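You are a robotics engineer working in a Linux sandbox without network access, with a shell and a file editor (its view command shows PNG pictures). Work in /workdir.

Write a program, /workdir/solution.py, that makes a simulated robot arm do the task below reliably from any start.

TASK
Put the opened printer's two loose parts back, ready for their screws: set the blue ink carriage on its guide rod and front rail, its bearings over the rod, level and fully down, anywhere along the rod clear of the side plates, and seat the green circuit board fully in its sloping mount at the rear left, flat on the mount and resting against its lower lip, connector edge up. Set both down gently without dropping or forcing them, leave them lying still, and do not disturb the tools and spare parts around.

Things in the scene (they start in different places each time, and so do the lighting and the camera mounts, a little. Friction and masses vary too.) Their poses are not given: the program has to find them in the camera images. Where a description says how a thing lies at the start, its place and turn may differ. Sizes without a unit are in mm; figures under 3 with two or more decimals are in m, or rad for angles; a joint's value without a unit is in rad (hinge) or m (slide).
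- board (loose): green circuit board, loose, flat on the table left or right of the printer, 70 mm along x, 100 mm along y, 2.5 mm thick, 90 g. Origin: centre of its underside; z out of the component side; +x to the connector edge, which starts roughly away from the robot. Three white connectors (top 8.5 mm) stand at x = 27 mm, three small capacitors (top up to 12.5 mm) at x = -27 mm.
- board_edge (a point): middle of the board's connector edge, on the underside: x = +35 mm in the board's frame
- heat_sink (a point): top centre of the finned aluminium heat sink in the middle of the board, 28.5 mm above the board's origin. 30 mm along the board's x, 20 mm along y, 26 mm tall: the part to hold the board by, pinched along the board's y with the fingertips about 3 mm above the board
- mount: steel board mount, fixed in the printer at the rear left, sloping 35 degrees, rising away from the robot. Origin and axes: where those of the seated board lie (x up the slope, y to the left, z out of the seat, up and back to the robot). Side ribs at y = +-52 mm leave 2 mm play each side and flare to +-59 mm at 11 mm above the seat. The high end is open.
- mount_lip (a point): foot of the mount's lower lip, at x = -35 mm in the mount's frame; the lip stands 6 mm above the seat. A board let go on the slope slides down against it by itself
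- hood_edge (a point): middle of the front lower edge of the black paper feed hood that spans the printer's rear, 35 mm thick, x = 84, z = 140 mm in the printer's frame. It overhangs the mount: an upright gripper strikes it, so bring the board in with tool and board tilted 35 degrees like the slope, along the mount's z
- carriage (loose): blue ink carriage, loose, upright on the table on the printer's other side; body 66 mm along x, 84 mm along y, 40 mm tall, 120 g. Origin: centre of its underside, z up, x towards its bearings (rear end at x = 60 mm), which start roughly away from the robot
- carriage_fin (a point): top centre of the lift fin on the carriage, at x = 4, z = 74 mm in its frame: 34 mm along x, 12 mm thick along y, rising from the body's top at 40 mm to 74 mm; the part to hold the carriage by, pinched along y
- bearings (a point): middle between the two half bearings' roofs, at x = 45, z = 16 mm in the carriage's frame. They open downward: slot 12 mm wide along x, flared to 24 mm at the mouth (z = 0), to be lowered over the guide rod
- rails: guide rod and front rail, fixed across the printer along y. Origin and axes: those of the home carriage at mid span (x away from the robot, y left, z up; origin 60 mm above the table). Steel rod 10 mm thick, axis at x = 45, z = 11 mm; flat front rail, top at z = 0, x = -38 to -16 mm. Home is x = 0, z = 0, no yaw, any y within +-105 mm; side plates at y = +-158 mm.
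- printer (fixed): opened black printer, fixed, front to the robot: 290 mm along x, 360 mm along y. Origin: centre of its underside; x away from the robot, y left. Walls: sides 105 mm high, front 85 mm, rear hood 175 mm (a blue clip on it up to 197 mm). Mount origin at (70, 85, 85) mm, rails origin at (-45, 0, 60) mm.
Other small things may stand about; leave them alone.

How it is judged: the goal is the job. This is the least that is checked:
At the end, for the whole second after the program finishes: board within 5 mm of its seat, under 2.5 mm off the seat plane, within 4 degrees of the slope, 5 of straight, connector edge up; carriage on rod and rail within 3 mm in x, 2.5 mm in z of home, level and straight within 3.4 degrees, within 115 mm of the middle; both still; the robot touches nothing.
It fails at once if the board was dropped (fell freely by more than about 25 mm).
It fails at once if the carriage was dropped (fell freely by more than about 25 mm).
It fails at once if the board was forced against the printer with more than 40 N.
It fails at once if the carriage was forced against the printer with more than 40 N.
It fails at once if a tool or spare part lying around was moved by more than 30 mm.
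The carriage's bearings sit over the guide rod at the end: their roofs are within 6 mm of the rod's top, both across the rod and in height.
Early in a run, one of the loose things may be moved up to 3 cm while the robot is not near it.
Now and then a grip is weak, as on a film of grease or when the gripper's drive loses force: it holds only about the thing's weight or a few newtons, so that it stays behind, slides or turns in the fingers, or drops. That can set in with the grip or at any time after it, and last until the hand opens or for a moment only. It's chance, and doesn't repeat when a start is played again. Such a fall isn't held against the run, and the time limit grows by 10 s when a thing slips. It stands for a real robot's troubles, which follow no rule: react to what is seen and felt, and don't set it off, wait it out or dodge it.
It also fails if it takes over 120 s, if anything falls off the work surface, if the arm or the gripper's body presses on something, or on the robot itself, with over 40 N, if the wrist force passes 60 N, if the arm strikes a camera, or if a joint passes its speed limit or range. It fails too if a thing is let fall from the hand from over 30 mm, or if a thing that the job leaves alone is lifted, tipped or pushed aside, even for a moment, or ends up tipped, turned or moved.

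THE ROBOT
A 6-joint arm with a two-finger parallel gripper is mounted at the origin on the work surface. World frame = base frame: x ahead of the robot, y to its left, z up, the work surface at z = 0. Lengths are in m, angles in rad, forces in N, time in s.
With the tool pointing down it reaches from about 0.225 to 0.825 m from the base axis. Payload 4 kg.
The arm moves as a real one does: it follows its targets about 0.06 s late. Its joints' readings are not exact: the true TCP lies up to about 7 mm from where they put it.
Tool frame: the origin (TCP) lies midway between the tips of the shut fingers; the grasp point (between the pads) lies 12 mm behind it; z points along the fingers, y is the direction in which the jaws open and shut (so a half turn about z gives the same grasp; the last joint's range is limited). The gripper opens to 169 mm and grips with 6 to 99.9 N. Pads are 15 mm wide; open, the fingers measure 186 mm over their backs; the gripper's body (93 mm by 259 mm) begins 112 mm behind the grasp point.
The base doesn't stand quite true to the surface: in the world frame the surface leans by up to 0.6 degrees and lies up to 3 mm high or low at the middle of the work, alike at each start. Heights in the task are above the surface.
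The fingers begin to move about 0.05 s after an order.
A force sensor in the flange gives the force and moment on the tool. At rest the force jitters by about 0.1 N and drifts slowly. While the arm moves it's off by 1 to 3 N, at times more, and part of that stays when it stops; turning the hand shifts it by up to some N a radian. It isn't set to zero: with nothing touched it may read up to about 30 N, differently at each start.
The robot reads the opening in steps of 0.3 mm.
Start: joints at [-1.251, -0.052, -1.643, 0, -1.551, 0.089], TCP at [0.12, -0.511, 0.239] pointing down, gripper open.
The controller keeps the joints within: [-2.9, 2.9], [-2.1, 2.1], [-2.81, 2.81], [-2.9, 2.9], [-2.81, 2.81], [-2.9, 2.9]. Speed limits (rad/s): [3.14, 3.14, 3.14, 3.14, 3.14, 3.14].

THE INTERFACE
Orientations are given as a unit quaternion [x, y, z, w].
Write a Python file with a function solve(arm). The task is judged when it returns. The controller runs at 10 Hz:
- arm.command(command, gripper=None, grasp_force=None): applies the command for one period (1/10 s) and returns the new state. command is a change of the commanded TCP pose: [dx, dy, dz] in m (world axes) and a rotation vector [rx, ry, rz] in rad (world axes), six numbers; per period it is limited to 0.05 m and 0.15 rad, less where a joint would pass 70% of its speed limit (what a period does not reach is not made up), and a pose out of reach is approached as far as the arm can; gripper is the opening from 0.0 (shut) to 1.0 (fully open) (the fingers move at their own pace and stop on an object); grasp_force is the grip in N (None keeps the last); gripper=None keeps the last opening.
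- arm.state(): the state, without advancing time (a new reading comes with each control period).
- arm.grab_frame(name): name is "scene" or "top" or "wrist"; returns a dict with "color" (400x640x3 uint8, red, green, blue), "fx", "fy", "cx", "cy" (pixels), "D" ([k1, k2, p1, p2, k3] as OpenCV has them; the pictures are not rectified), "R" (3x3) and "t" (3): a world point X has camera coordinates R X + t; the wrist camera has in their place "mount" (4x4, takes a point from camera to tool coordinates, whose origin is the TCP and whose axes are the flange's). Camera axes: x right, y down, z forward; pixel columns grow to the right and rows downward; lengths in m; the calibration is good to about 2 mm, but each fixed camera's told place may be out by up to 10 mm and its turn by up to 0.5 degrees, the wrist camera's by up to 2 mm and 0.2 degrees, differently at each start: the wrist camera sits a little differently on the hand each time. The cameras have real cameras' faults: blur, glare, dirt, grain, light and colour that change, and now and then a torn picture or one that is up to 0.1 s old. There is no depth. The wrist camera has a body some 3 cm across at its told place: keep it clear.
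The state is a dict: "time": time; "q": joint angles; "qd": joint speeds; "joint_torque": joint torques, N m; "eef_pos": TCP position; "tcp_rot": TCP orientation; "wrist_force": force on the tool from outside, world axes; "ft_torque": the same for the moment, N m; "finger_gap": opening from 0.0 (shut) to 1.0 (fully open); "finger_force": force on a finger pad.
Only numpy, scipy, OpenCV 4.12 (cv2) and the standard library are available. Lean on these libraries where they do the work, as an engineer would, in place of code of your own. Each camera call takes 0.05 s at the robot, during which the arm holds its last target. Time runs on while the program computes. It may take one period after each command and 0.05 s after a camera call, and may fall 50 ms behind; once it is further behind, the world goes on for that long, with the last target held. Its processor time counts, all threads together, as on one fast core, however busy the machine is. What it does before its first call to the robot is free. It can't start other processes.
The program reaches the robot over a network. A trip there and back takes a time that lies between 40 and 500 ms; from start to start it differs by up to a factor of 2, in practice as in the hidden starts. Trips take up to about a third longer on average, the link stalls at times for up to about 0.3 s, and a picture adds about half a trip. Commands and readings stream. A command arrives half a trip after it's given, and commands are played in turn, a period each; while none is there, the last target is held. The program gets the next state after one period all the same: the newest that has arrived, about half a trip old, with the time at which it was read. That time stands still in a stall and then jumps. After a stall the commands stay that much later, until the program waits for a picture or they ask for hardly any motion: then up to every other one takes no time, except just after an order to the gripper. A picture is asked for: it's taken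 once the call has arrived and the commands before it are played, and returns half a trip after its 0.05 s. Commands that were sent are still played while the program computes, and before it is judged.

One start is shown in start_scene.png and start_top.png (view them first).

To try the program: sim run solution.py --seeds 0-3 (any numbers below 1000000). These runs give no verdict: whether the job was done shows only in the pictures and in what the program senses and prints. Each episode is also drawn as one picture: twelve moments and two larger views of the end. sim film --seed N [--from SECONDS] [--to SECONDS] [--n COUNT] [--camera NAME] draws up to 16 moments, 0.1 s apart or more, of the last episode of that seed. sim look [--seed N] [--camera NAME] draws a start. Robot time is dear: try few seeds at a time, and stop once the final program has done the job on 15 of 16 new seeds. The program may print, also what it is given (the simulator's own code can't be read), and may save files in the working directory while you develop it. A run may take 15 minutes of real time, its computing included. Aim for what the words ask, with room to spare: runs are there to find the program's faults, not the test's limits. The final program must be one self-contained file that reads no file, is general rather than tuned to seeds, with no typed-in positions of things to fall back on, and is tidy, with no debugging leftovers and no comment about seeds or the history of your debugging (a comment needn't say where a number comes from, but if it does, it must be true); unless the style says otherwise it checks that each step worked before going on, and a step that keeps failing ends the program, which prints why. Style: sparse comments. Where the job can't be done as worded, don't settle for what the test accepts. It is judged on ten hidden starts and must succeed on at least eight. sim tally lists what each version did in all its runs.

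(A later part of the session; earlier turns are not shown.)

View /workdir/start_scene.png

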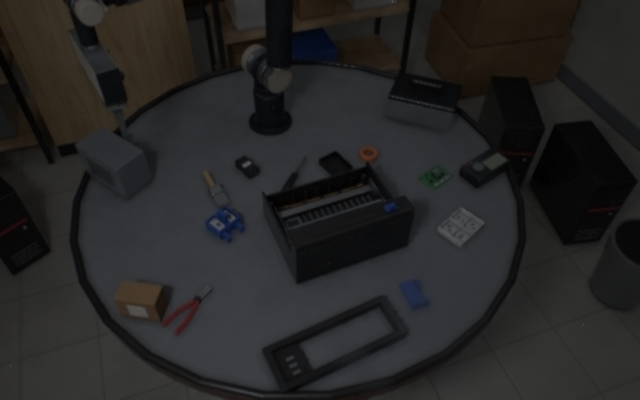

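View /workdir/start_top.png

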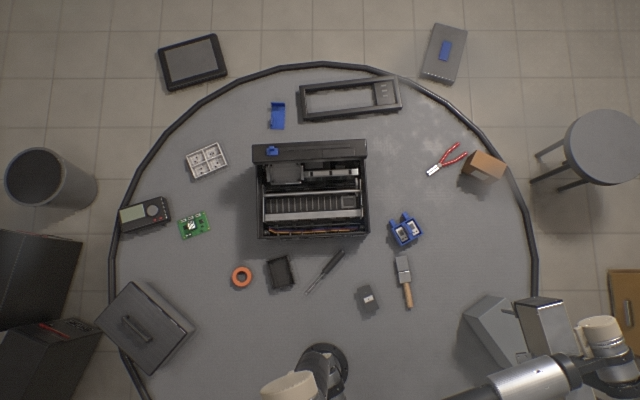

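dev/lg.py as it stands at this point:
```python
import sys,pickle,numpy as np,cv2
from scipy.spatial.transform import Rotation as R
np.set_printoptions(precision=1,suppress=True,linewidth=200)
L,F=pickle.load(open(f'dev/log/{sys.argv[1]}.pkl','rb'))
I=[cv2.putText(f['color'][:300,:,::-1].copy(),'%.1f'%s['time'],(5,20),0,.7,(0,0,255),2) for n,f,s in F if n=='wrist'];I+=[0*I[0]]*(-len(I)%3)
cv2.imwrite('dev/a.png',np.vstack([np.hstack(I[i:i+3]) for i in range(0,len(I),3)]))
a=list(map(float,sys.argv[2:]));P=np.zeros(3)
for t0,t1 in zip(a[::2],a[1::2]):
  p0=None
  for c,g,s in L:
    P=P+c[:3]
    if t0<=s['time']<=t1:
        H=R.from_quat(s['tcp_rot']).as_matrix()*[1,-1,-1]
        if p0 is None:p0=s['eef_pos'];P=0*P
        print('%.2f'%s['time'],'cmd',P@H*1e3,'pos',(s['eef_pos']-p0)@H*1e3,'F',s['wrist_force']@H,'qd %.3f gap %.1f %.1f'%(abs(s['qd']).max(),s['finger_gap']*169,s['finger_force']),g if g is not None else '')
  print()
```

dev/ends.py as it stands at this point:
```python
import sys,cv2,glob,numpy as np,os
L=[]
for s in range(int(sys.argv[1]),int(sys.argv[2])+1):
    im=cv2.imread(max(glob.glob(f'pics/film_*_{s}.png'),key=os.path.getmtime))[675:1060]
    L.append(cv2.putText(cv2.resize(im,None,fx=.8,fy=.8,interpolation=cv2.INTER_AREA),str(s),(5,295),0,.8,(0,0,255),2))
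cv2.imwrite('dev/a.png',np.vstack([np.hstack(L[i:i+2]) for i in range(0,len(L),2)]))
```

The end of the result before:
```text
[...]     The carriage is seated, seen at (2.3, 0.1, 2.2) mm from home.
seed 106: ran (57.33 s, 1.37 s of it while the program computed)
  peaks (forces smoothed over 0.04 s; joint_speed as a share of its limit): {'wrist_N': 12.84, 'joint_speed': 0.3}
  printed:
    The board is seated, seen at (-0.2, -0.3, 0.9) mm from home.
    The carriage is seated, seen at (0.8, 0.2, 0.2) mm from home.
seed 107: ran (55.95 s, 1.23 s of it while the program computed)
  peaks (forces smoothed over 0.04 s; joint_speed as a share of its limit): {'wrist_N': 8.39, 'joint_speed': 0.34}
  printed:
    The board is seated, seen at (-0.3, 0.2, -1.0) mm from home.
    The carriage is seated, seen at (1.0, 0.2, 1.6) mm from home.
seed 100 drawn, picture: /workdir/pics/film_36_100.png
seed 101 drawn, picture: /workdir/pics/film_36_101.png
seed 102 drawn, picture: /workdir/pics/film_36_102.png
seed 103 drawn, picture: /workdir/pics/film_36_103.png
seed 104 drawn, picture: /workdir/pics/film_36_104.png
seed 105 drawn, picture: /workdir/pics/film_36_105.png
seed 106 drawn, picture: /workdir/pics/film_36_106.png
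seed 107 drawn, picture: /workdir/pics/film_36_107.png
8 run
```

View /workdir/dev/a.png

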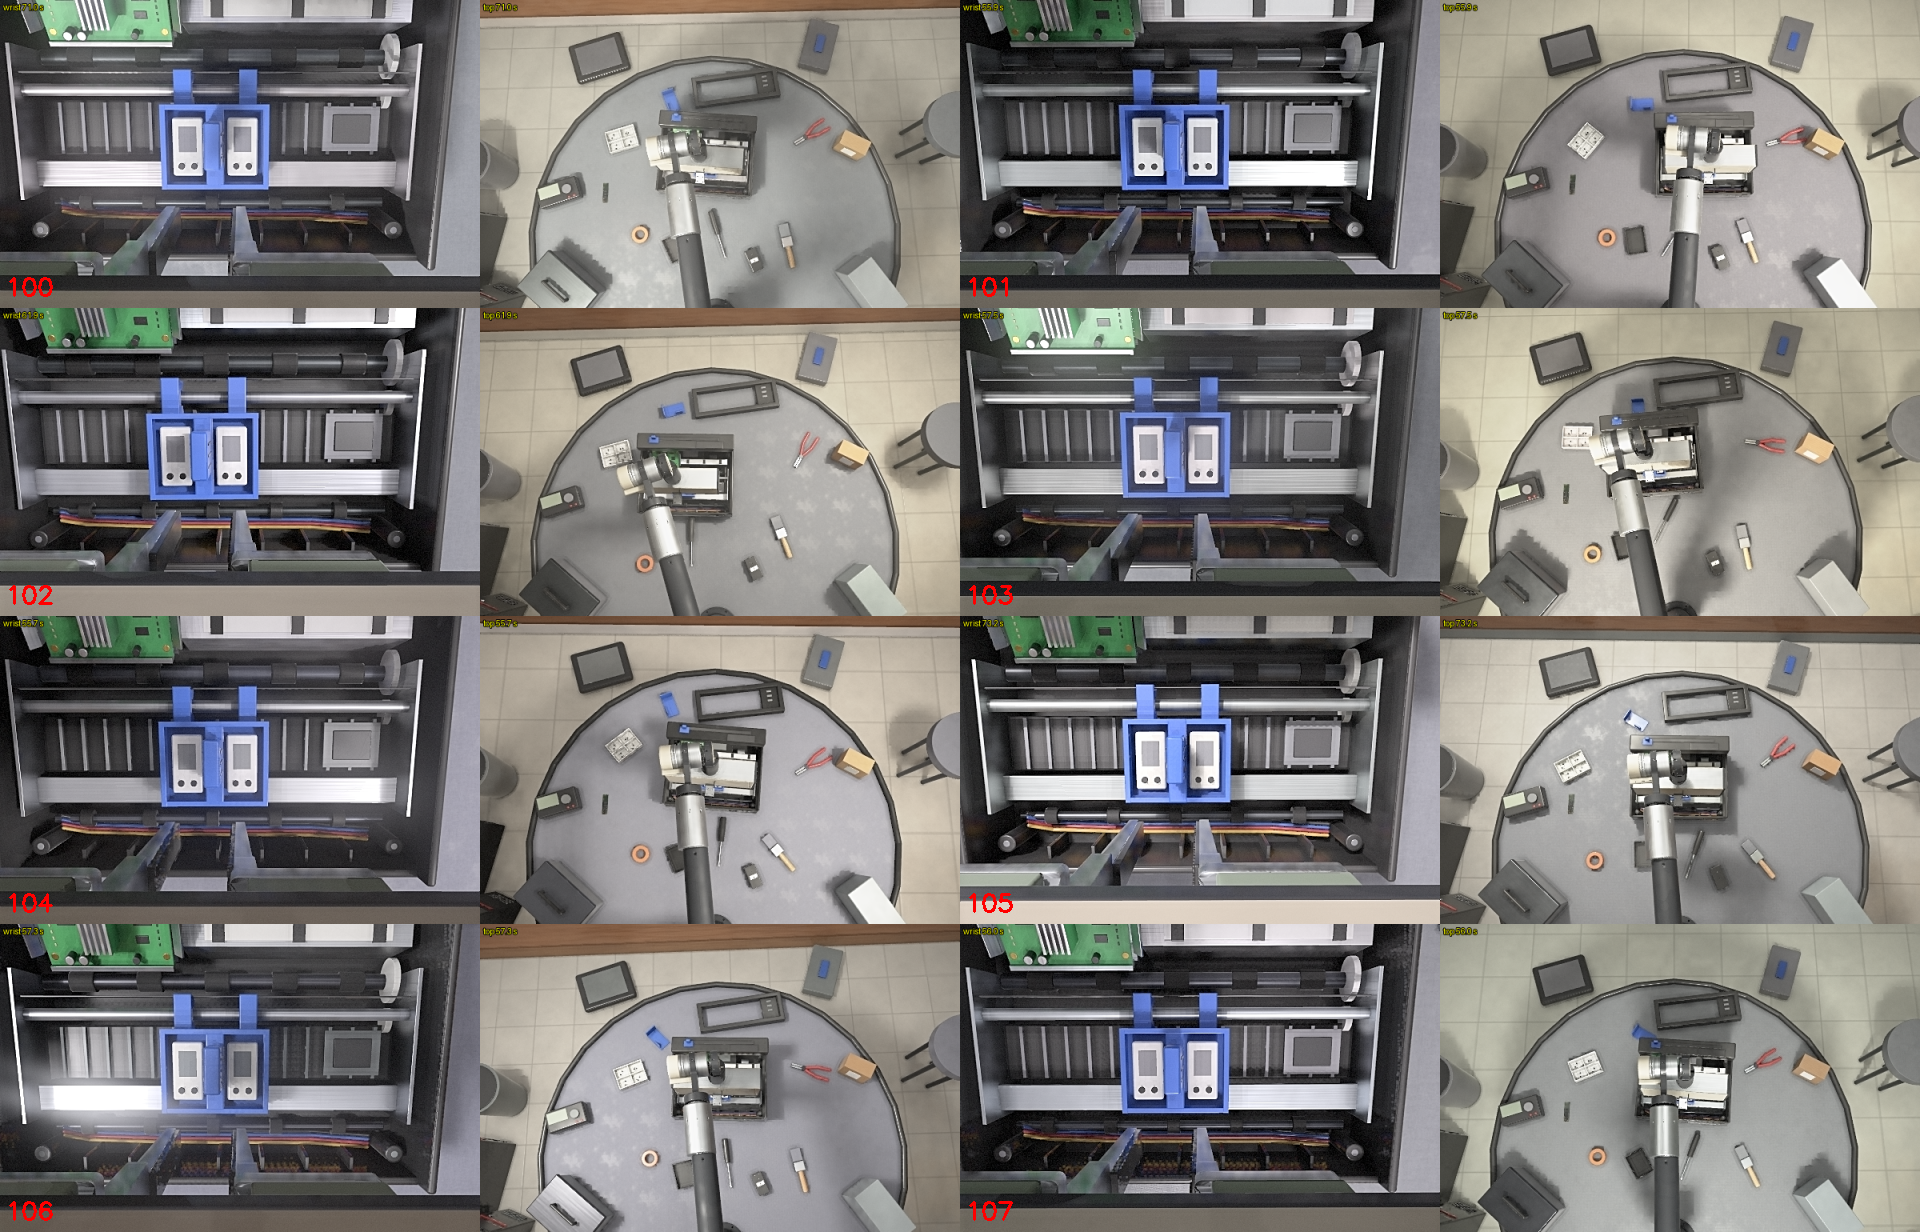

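```bash
cd /workdir; a=$(sim film --seed 102 --from 49 --to 61 --n 12 --camera wrist | grep -o '/work.*png'); b=$(sim film --seed 105 --from 56 --to 73 --n 12 --camera wrist| grep -o '/work.*png'); python3 -c "
import cv2,numpy as np
cv2.imwrite('dev/b.png',np.vstack([cv2.imread('$a'),cv2.imread('$b')]))"; sim run dev/run.py --seeds 102,105 | grep -v -e gap -e near -e '  or '
```

View /workdir/dev/b.png

```text
seed 102: ran (59.67 s, 1.43 s of it while the program computed)
  peaks (forces smoothed over 0.04 s; joint_speed as a share of its limit): {'wrist_N': 12.59, 'joint_speed': 0.34}
  printed:
    log 88457
      printer [574.4 103.4  -2.8] [-0.1  0.2 -2.3] [0.75 5.4 ]
      find [ 397.6 -443.5   -2.3] [ 0.   0.  -8.2] [0.99 9.22]
      grip [ 0.1 -0.1 -0.1] [ 0.  -0.1 -0. ] [ 0.98 18.05]
      grip [ 0.3 -0.2  0.6] [ 0.1  0.  -0.1] [ 0.98 22.42]
      printer [575.3 102.8  -3.8] [-0.   0.1 -2.1] [ 0.77 22.42]
      grip [-0.  -0.2  0.1] [ 0.1  0.1 -0.1] [ 0.98 24.91]
      TOUCH [3.5 0.  1. ] [0. 0. 0.] [ 1.   30.63]
      printer [575.8 102.9  -3.3] [-0.1 -0.  -2.3] [ 0.78 33.31]
      FINAL [-0.3 -0.1 -0.1] [-0.2  0.9 -0.1] []
    The board is seated, seen at (-0.3, -0.1, -0.1) mm from home.
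      find [502.  403.2  -1.3] [ -0.    0.1 -10.6] [ 0.97 36.21]
      grip [-0.2 -0.3 -0.1] [ 0.   0.4 -0.1] [ 0.91 44.73]
      grip [-0.1 -0.3  0.1] [ 0.   0.5 -0. ] [ 0.92 47.91]
      printer [573.3 104.9  -2.6] [-0.2  0.4 -2.1] [ 0.91 47.91]
      grip [-0.1 -0.3  0.2] [ 0.   0.6 -0.1] [ 0.91 49.6 ]
      TOUCH [0.  0.  0.9] [0. 0. 0.] [ 1.   55.45]
      printer [573.6 103.5  -2.3] [-0.   0.2 -2.3] [ 0.8  58.16]
      FINAL [-0.1  0.4  0.7] [0.3 0.3 0.1] []
    The carriage is seated, seen at (-0.1, 0.4, 0.7) mm from home.
seed 105: ran (55.03 s, 1.62 s of it while the program computed)
  peaks (forces smoothed over 0.04 s; joint_speed as a share of its limit): {'wrist_N': 11.8, 'joint_speed': 0.32}
  printed:
    log 36640
      printer [579.4   6.9  -1. ] [0.  0.1 0.3] [0.88 4.82]
      find [ 489.4 -288.9    0.4] [ 0.   0.  16.6] [1.   7.63]
      grip [-0.5 -2.1 -2.7] [-0.  -0.   0.1] [ 0.98 16.06]
      grip [-0.4 -2.  -2.4] [-0.  -0.   0.1] [ 0.83 19.49]
      printer [579.9   5.7  -2.8] [0.  0.2 0.4] [ 0.94 19.49]
      grip [-0.7 -2.  -3.4] [-0.   0.   0.1] [ 0.98 22.12]
      TOUCH [3.5 0.  2.2] [-0.  0.  0.] [ 1.   26.92]
      printer [580.6   5.4  -2.9] [0.  0.  0.3] [ 0.75 29.32]
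      FINAL [-0.2  0.2  0.5] [-0.4  1.1  0. ] []
    The board is seated, seen at (-0.2, 0.2, 0.5) mm from home.
      find [400.1 250.7   1.9] [-0.   0.1  3.7] [ 0.98 32.21]
      grip [ 1.1 -2.2 -3.6] [ 0.1 -0.   0.2] [ 0.88 40.51]
      grip [ 1.3 -2.1 -3. ] [ 0.1 -0.3  0.1] [ 0.83 43.85]
      printer [579.5   7.1  -0. ] [0.  0.3 0.3] [ 0.87 43.85]
      grip [ 1.2 -2.2 -3.1] [ 0.1 -0.5  0. ] [ 0.83 45.54]
      TOUCH [0.  0.  1.9] [ 0.  0. -0.] [ 1.   51.11]
      printer [579.3   6.8  -0. ] [0.  0.2 0.3] [ 0.84 53.52]
      FINAL [ 0.7 -0.4  1.8] [ 0.4 -0.8 -0. ] []
    The carriage is seated, seen at (0.7, -0.4, 1.8) mm from home.
seed 102 drawn, picture: /workdir/pics/film_38_102.png
seed 105 drawn, picture: /workdir/pics/film_38_105.png
2 run
```

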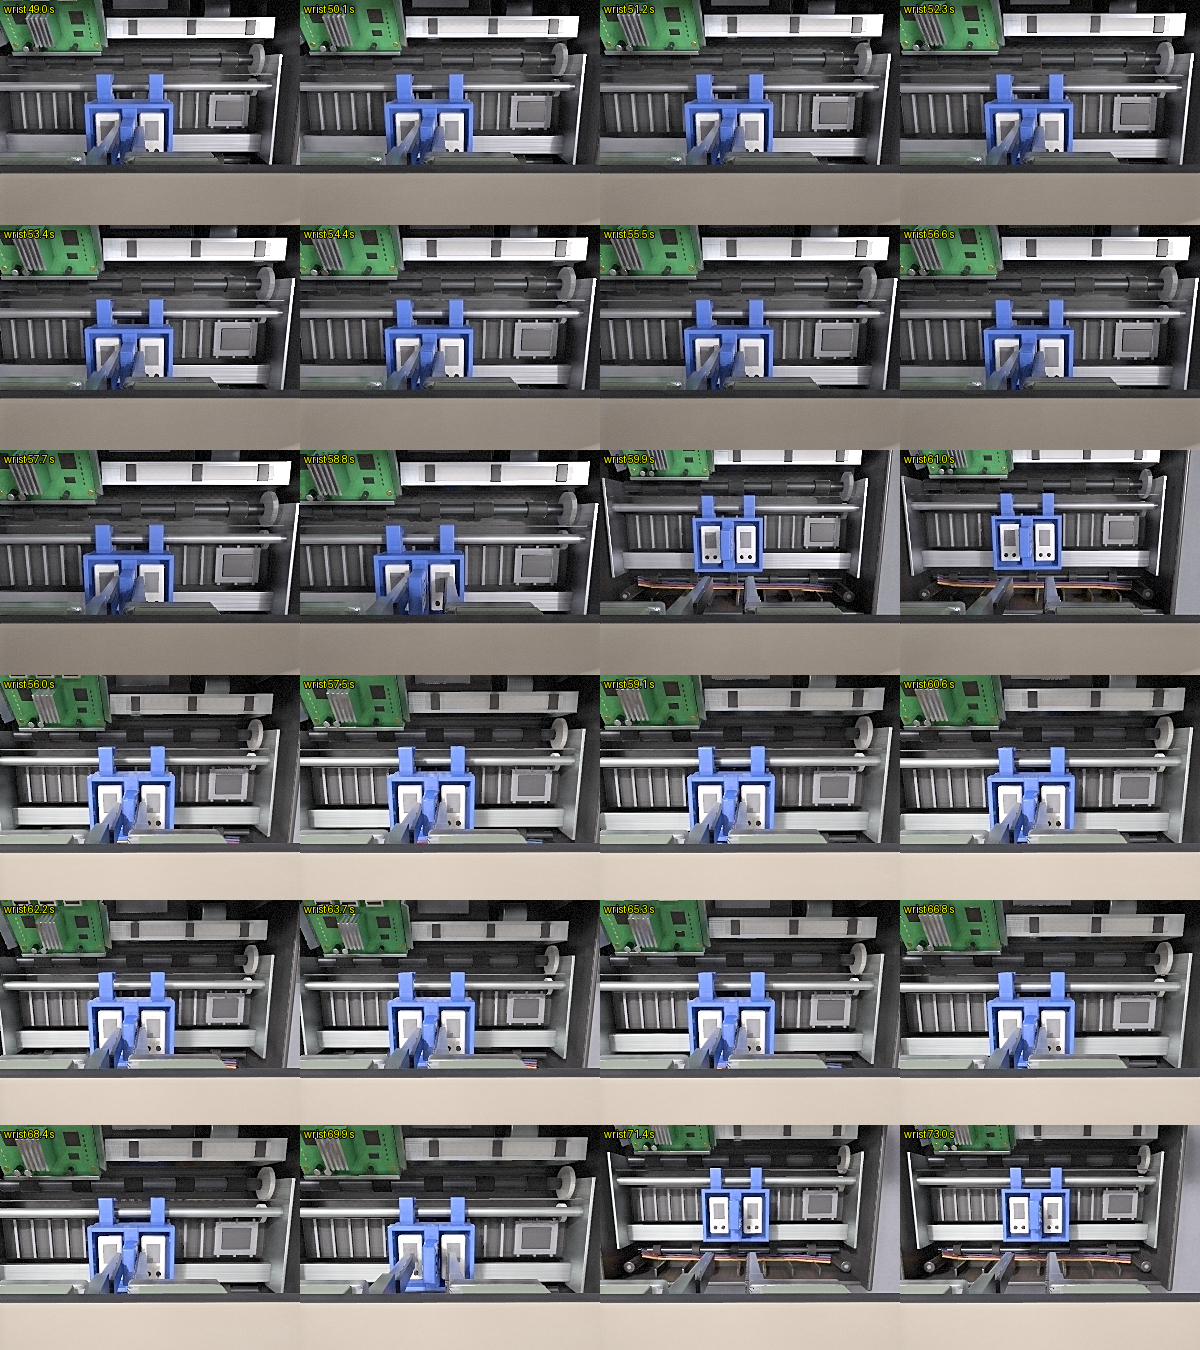

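```bash
cd /workdir; python3 dev/lg.py 36640 23.2 27.6 46.6 51.8 | cut -c1-105 | awk 'NR%2'; b=$(sim film --seed 105 --from 44 --to 54 --n 4 --camera wrist| grep -o '/work.*png'); python3 -c "
import cv2,numpy as np
I=[cv2.resize(cv2.imread(f'pics/film_{k}_105.png')[740:930,170:370],None,fx=3,fy=3,interpolation=cv2.INTER_CUBIC) for k in(36,38)]
c=cv2.imread('$b');c=cv2.resize(c,(1200,c.shape[0]*1200//c.shape[1]))
cv2.imwrite('dev/b.png',np.vstack([np.hstack(I),c]))"
```

View /workdir/dev/b.png

```text
23.32 cmd [0. 0. 0.] pos [0. 0. 0.] F [-3.3 -0.4  4. ] qd 0.031 gap 19.8 15.0 
23.52 cmd [ 0. -0. -1.] pos [ 0.4 -0.  -1.1] F [-3.3 -0.4  3.7] qd 0.004 gap 19.8 15.0 
23.70 cmd [ 0.  -0.  -2.7] pos [ 0.5 -0.  -1.2] F [-3.9 -0.4  4.1] qd 0.005 gap 19.8 15.0 
23.88 cmd [ 0. -0. -4.] pos [ 0.5 -0.  -2.5] F [-3.6 -0.3  4. ] qd 0.022 gap 19.8 15.0 
24.12 cmd [ 0. -0. -5.] pos [ 0.5 -0.  -4.4] F [-3.6 -0.4  4.1] qd 0.016 gap 19.8 15.0 
24.28 cmd [ 0.  -0.  -5.8] pos [ 0.5 -0.  -5.4] F [-3.2 -0.4  3.8] qd 0.012 gap 19.8 15.0 
24.49 cmd [ 0.  -0.  -6.5] pos [ 0.5 -0.  -6.5] F [-3.5 -0.6  3.7] qd 0.010 gap 19.8 15.0 
24.69 cmd [ 0. -0. -7.] pos [ 0.5 -0.  -7.2] F [-3.5 -0.3  3.7] qd 0.009 gap 19.8 15.0 
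24.92 cmd [ 0.  -0.  -7.4] pos [ 0.5 -0.  -7.9] F [-3.4 -0.6  3.6] qd 0.005 gap 19.8 15.0 
25.10 cmd [ 0.  -0.  -7.8] pos [ 0.5 -0.  -8.3] F [-3.2 -0.4  3.6] qd 0.003 gap 19.8 15.0 
25.32 cmd [ 0.  -0.  -8.2] pos [ 0.5 -0.  -8.7] F [-3.7 -0.4  4.2] qd 0.005 gap 19.8 15.0 
25.51 cmd [ 0.  -0.  -8.5] pos [ 0.5 -0.  -9.1] F [-4.  -0.1  3.9] qd 0.005 gap 19.8 15.0 
25.71 cmd [ 0.  -0.  -8.9] pos [ 0.5 -0.  -9.5] F [-3.7 -0.2  4.3] qd 0.005 gap 19.8 15.0 
25.92 cmd [ 0.  -0.  -9.2] pos [ 0.5 -0.  -9.8] F [-3.8 -0.3  3.9] qd 0.004 gap 19.8 15.0 
26.12 cmd [ 0.  -0.  -9.6] pos [  0.5  -0.  -10.2] F [-3.6 -0.1  3.8] qd 0.004 gap 19.8 15.0 
26.31 cmd [  0.  -0. -10.] pos [  0.5  -0.  -10.5] F [-3.7 -0.4  3.8] qd 0.006 gap 19.8 15.0 
26.51 cmd [  0.   -0.  -10.3] pos [  0.5  -0.  -10.8] F [-3.7 -0.4  5.2] qd 0.004 gap 19.8 15.0 
26.71 cmd [ 0.  -0.  -9.8] pos [  0.6   0.  -11. ] F [-5.   0.4 10. ] qd 0.003 gap 19.8 15.0 
26.92 cmd [ 0.  -0.  -9.8] pos [  0.6   0.  -11. ] F [-6.9 -0.4 15.7] qd 0.002 gap 19.8 15.0 
27.11 cmd [ 0.  -0.  -9.8] pos [  0.6  -0.  -11. ] F [-7.1 -0.3 15.6] qd 0.002 gap 19.8 15.0 
27.30 cmd [ 0.  -0.  -9.8] pos [  1.1   0.1 -11.1] F [-2.6  0.2  4.6] qd 0.003 gap 30.0 0.0 
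27.50 cmd [ 0.  -0.  -8.4] pos [  1.    0.1 -11.1] F [-3.5 -0.2  4.5] qd 0.003 gap 37.9 0.0 

46.82 cmd [0. 0. 0.] pos [ 0.   0.  -0.9] F [-1.  -0.3  4.5] qd 0.010 gap 11.9 15.0 
47.02 cmd [ 0.   0.  -1.2] pos [ 0.1  0.  -1.1] F [-1.3 -0.5  4.4] qd 0.004 gap 11.9 15.0 
47.19 cmd [ 0.   0.  -3.2] pos [ 0.1  0.  -1.2] F [-1.3 -0.8  4.6] qd 0.002 gap 11.9 15.0 
47.42 cmd [ 0.   0.  -4.9] pos [ 0.1  0.1 -3.2] F [-1.4 -0.   4.5] qd 0.018 gap 11.9 15.0 
47.62 cmd [ 0.   0.  -6.1] pos [ 0.1  0.2 -5.1] F [-1.7 -0.1  4.9] qd 0.019 gap 11.9 15.0 
47.82 cmd [ 0.   0.  -7.1] pos [ 0.1  0.2 -6.5] F [-1.2 -0.5  4.6] qd 0.010 gap 11.9 15.0 
48.02 cmd [ 0.   0.  -7.9] pos [ 0.1  0.2 -7.7] F [-1.2  0.1  4.8] qd 0.008 gap 11.9 15.0 
48.21 cmd [ 0.   0.  -8.6] pos [ 0.1  0.1 -8.6] F [-1.5 -0.2  4.5] qd 0.010 gap 11.9 15.0 
48.41 cmd [ 0.1  0.  -9.1] pos [ 0.1  0.  -9.3] F [-1.4 -0.6  4.8] qd 0.005 gap 11.9 15.0 
48.54 cmd [ 0.1  0.  -9.5] pos [ 0.1  0.  -9.7] F [-1.9 -0.7  4.7] qd 0.006 gap 11.9 15.0 
48.80 cmd [ 0.1  0.  -9.8] pos [  0.1   0.  -10.4] F [-1.4 -0.5  4.9] qd 0.004 gap 11.9 15.0 
48.99 cmd [  0.1   0.  -10.2] pos [  0.1   0.  -10.7] F [-1.7 -0.5  4.7] qd 0.005 gap 11.9 15.0 
49.23 cmd [  0.1   0.  -10.6] pos [  0.1   0.  -11.2] F [-1.2 -0.6  4.6] qd 0.004 gap 11.9 15.0 
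49.40 cmd [  0.1   0.  -10.9] pos [  0.1  -0.  -11.4] F [-1.5 -0.2  4.5] qd 0.007 gap 11.9 15.0 
49.62 cmd [  0.1   0.  -11.3] pos [  0.1   0.  -11.8] F [-1.4 -0.4  4.3] qd 0.005 gap 11.9 15.0 
49.81 cmd [  0.1   0.  -11.6] pos [  0.1  -0.  -12.2] F [-1.5 -0.2  4.2] qd 0.003 gap 11.9 15.0 
50.02 cmd [  0.1   0.  -12. ] pos [  0.1   0.  -12.6] F [-1.5 -0.3  4.4] qd 0.004 gap 11.9 15.0 
50.21 cmd [  0.1   0.  -12.4] pos [  0.1  -0.  -12.9] F [-1.3 -0.6  4.7] qd 0.004 gap 11.9 15.0 
50.39 cmd [  0.1   0.  -12.7] pos [  0.1   0.  -13.2] F [-1.5 -0.5  4.3] qd 0.005 gap 11.9 15.0 
50.61 cmd [  0.1   0.  -13.1] pos [  0.2  -0.  -13.5] F [-1.8 -0.4  5.8] qd 0.007 gap 11.9 15.0 
50.83 cmd [  0.1   0.  -13.4] pos [  0.3  -0.  -13.6] F [-2.2 -0.5  8. ] qd 0.004 gap 11.9 15.0 
51.02 cmd [  0.1   0.  -12.1] pos [  0.3  -0.1 -13.6] F [-3.1 -0.3 11.2] qd 0.003 gap 11.9 15.0 
51.23 cmd [  0.1   0.  -12.1] pos [  0.3  -0.1 -13.6] F [-3.3 -0.2 11.9] qd 0.002 gap 11.9 15.0 0.1775147
51.42 cmd [  0.1   0.  -12.1] pos [  0.3  -0.1 -13.6] F [-3.2 -0.5 12.3] qd 0.003 gap 11.9 15.0 
51.60 cmd [  0.1   0.  -12.1] pos [  0.6  -0.  -13.9] F [-1.7 -0.4  5.9] qd 0.003 gap 28.6 0.0
```

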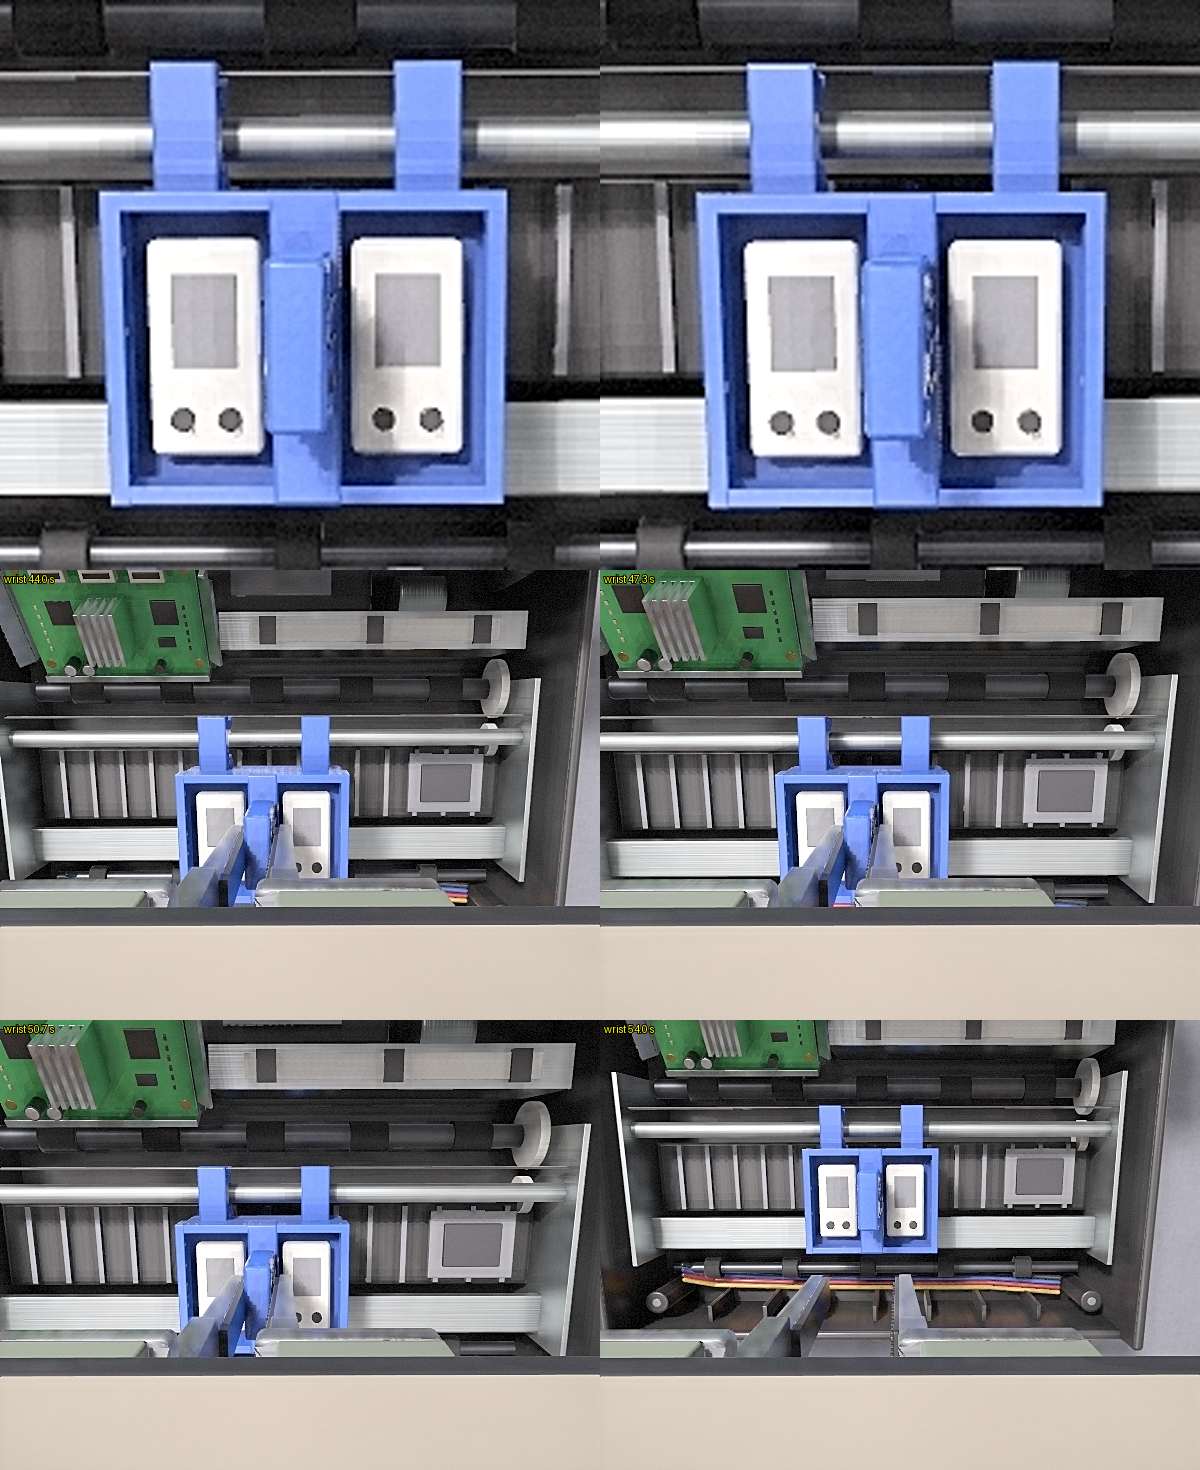

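```bash
cd /workdir; sim run solution.py --seeds 108-115 | grep -v drawn; python3 dev/ends.py 108 115
```

View /workdir/dev/a.png

```text
seed 108: ran (54.78 s, 1.25 s of it while the program computed)
  peaks (forces smoothed over 0.04 s; joint_speed as a share of its limit): {'wrist_N': 6.75, 'joint_speed': 0.33}
  printed:
    The board is seated, seen at (-0.4, -0.4, -1.0) mm from home.
    The carriage is seated, seen at (0.3, 0.7, 1.1) mm from home.
seed 109: ran (55.94 s, 1.23 s of it while the program computed)
  peaks (forces smoothed over 0.04 s; joint_speed as a share of its limit): {'wrist_N': 9.69, 'joint_speed': 0.27}
  printed:
    The board is seated, seen at (-0.4, -0.8, 0.0) mm from home.
    The carriage is seated, seen at (0.5, -0.5, 1.0) mm from home.
seed 110: ran (55.84 s, 1.19 s of it while the program computed)
  peaks (forces smoothed over 0.04 s; joint_speed as a share of its limit): {'wrist_N': 12.39, 'joint_speed': 0.3}
  printed:
    The board is seated, seen at (-0.4, 0.7, -0.0) mm from home.
    The carriage is seated, seen at (0.8, -0.4, 1.4) mm from home.
seed 111: ran (59.43 s, 1.48 s of it while the program computed)
  peaks (forces smoothed over 0.04 s; joint_speed as a share of its limit): {'wrist_N': 12.31, 'joint_speed': 0.33}
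  printed:
    The board is seated, seen at (-0.2, 0.9, 1.0) mm from home.
    The carriage is seated, seen at (0.7, -0.4, 1.3) mm from home.
seed 112: ran (55.53 s, 1.11 s of it while the program computed)
  peaks (forces smoothed over 0.04 s; joint_speed as a share of its limit): {'wrist_N': 10.58, 'joint_speed': 0.41}
  printed:
    The board is seated, seen at (-0.6, 0.1, -1.0) mm from home.
    The carriage is seated, seen at (0.0, -0.4, 0.7) mm from home.
seed 113: ran (62.11 s, 1.8 s of it while the program computed)
  peaks (forces smoothed over 0.04 s; joint_speed as a share of its limit): {'wrist_N': 16.44, 'joint_speed': 0.32}
  printed:
    The board is seated, seen at (-0.3, -1.9, 0.2) mm from home.
    The carriage is seated, seen at (0.2, -0.2, 0.6) mm from home.
seed 114: ran (55.96 s, 1.46 s of it while the program computed)
  peaks (forces smoothed over 0.04 s; joint_speed as a share of its limit): {'wrist_N': 10.19, 'joint_speed': 0.28}
  printed:
    The board is seated, seen at (-0.4, -0.7, -0.4) mm from home.
    The carriage is seated, seen at (0.8, -0.5, 1.5) mm from home.
seed 115: ran (57.1 s, 1.15 s of it while the program computed)
  peaks (forces smoothed over 0.04 s; joint_speed as a share of its limit): {'wrist_N': 8.71, 'joint_speed': 0.3}
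  printed:
    The board is seated, seen at (-0.6, -0.7, -0.7) mm from home.
    The carriage is seated, seen at (0.6, 0.6, 1.1) mm from home.
8 run
```

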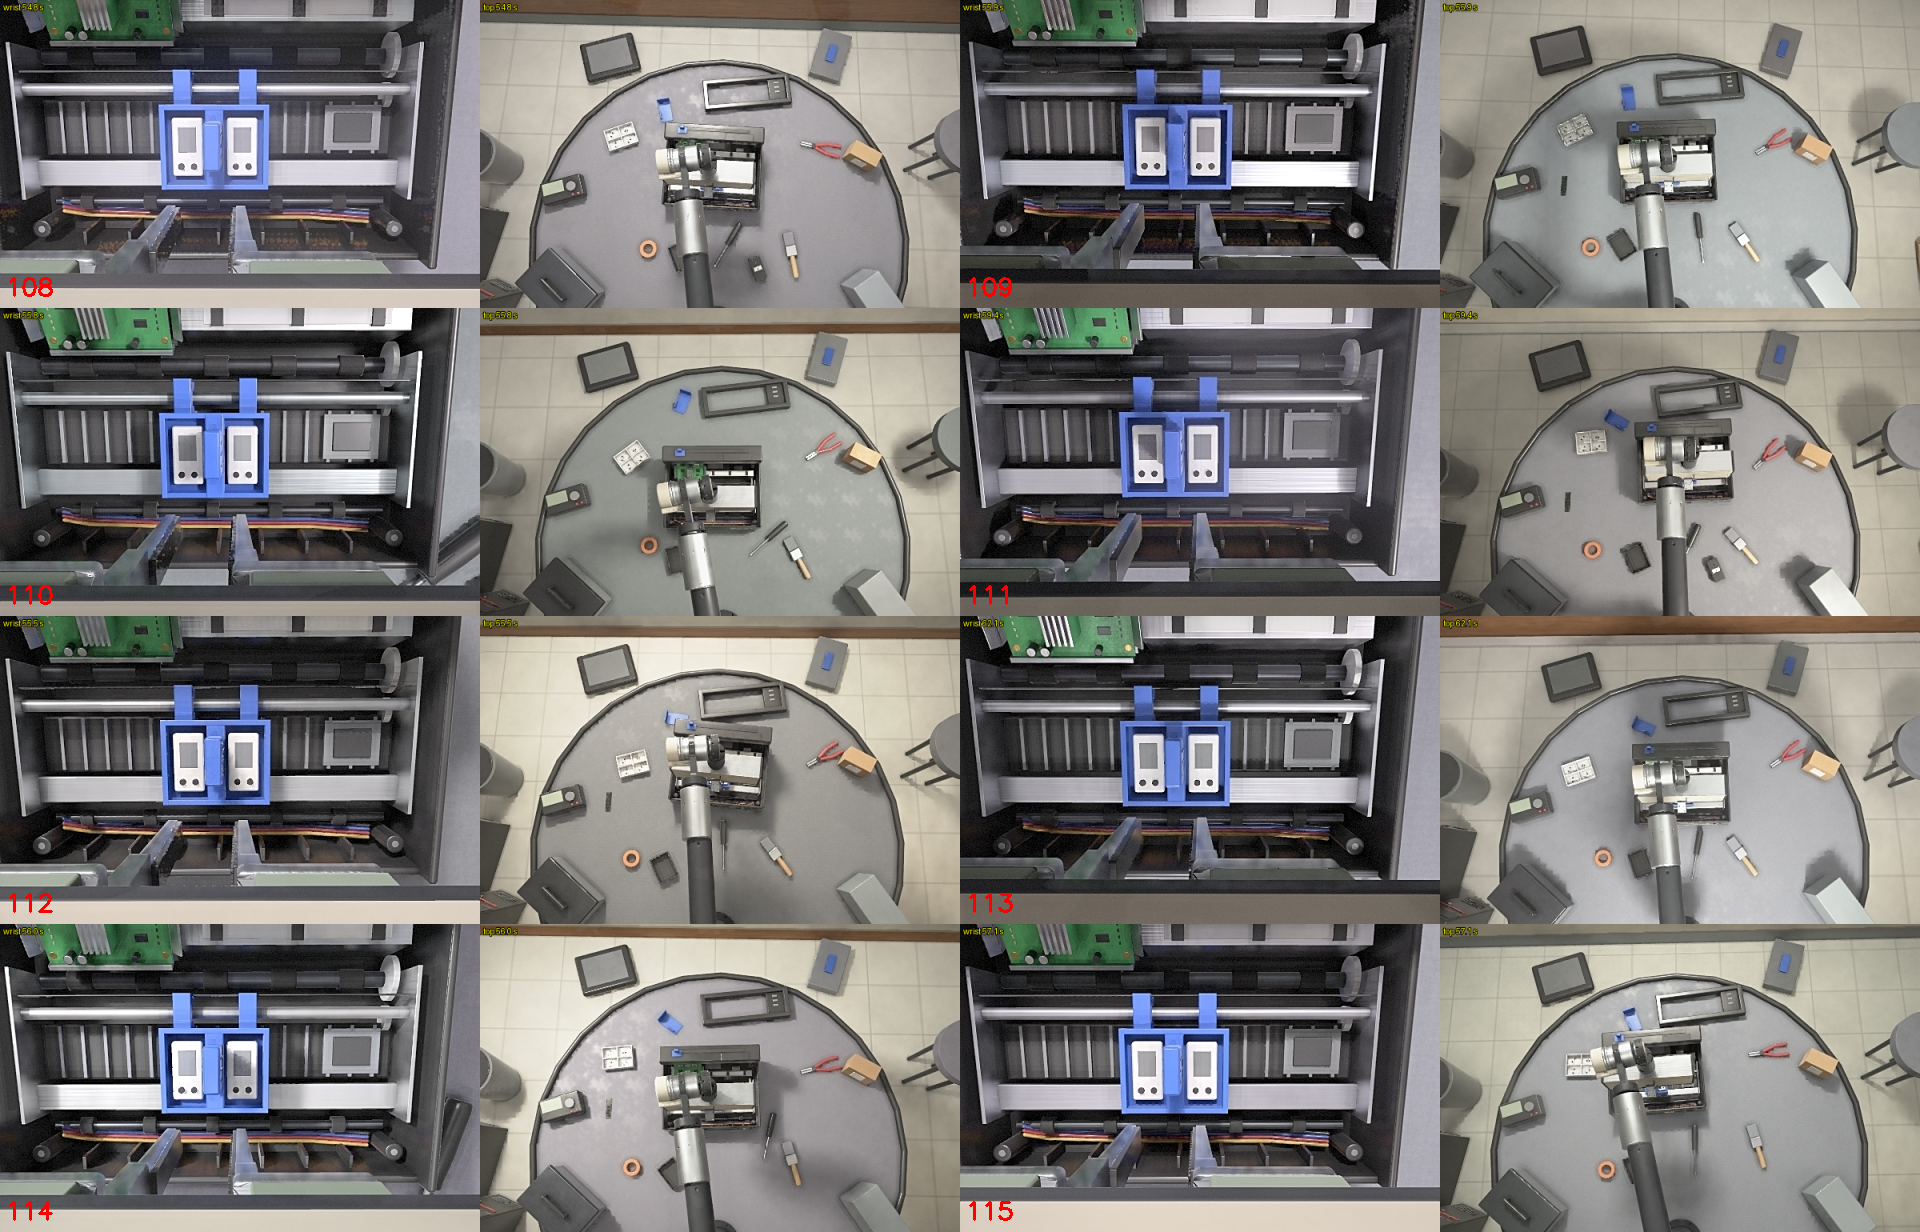

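```bash
cd /workdir; sim tally; grep -n -i -E 'DBG|seed|show\(|open\(|pickle|^import|^from' solution.py; wc -l solution.py
```

```text
version 1, dev/p0.py: 1 runs, on seeds 0; peak wrist force 0 N, highest fall 0 mm, largest shift of a thing to be left alone 0 mm
version 2, dev/p1.py: 1 runs, on seeds 0; peak wrist force 6 N, highest fall 0 mm, largest shift of a thing to be left alone 0 mm
version 3, dev/run.py: 1 runs, on seeds 1; peak wrist force 34 N, highest fall 0 mm, largest shift of a thing to be left alone 0 mm
version 4, dev/run.py: 4 runs, on seeds 2-5; peak wrist force 17 N, highest fall 0 mm, largest shift of a thing to be left alone 0 mm
version 5, dev/run.py: 4 runs, on seeds 0,5,11,16; peak wrist force 20 N, highest fall 0 mm, largest shift of a thing to be left alone 0 mm
version 6, dev/run.py: 6 runs, on seeds 0,6-10; peak wrist force 14 N, highest fall 0 mm, largest shift of a thing to be left alone 0 mm
version 7, dev/runi.py: 3 runs, on seeds 0,6-7; peak wrist force 10 N, highest fall 107 mm, largest shift of a thing to be left alone 0 mm
version 8, dev/runi.py: 4 runs, on seeds 0-1,5,8; peak wrist force 60 N, highest fall 63 mm, largest shift of a thing to be left alone 0 mm
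version 9, dev/runi.py: 3 runs, on seeds 0,5,8; peak wrist force 11 N, highest fall 59 mm, largest shift of a thing to be left alone 0 mm
version 10, dev/runi.py: 1 runs, on seeds 8; peak wrist force 16 N, highest fall 13 mm, largest shift of a thing to be left alone 0 mm
version 11, solution.py as it stands: 16 runs, on seeds 100-115; peak wrist force 16 N, highest fall 0 mm, largest shift of a thing to be left alone 0 mm
version 12, dev/run.py: 2 runs, on seeds 102,105; peak wrist force 13 N, highest fall 0 mm, largest shift of a thing to be left alone 0 mm
2:import itertools
3:from dataclasses import dataclass
5:import cv2
6:import numpy as np
7:from scipy.ndimage import convolve1d
8:from scipy.spatial.transform import Rotation
791 solution.py
```

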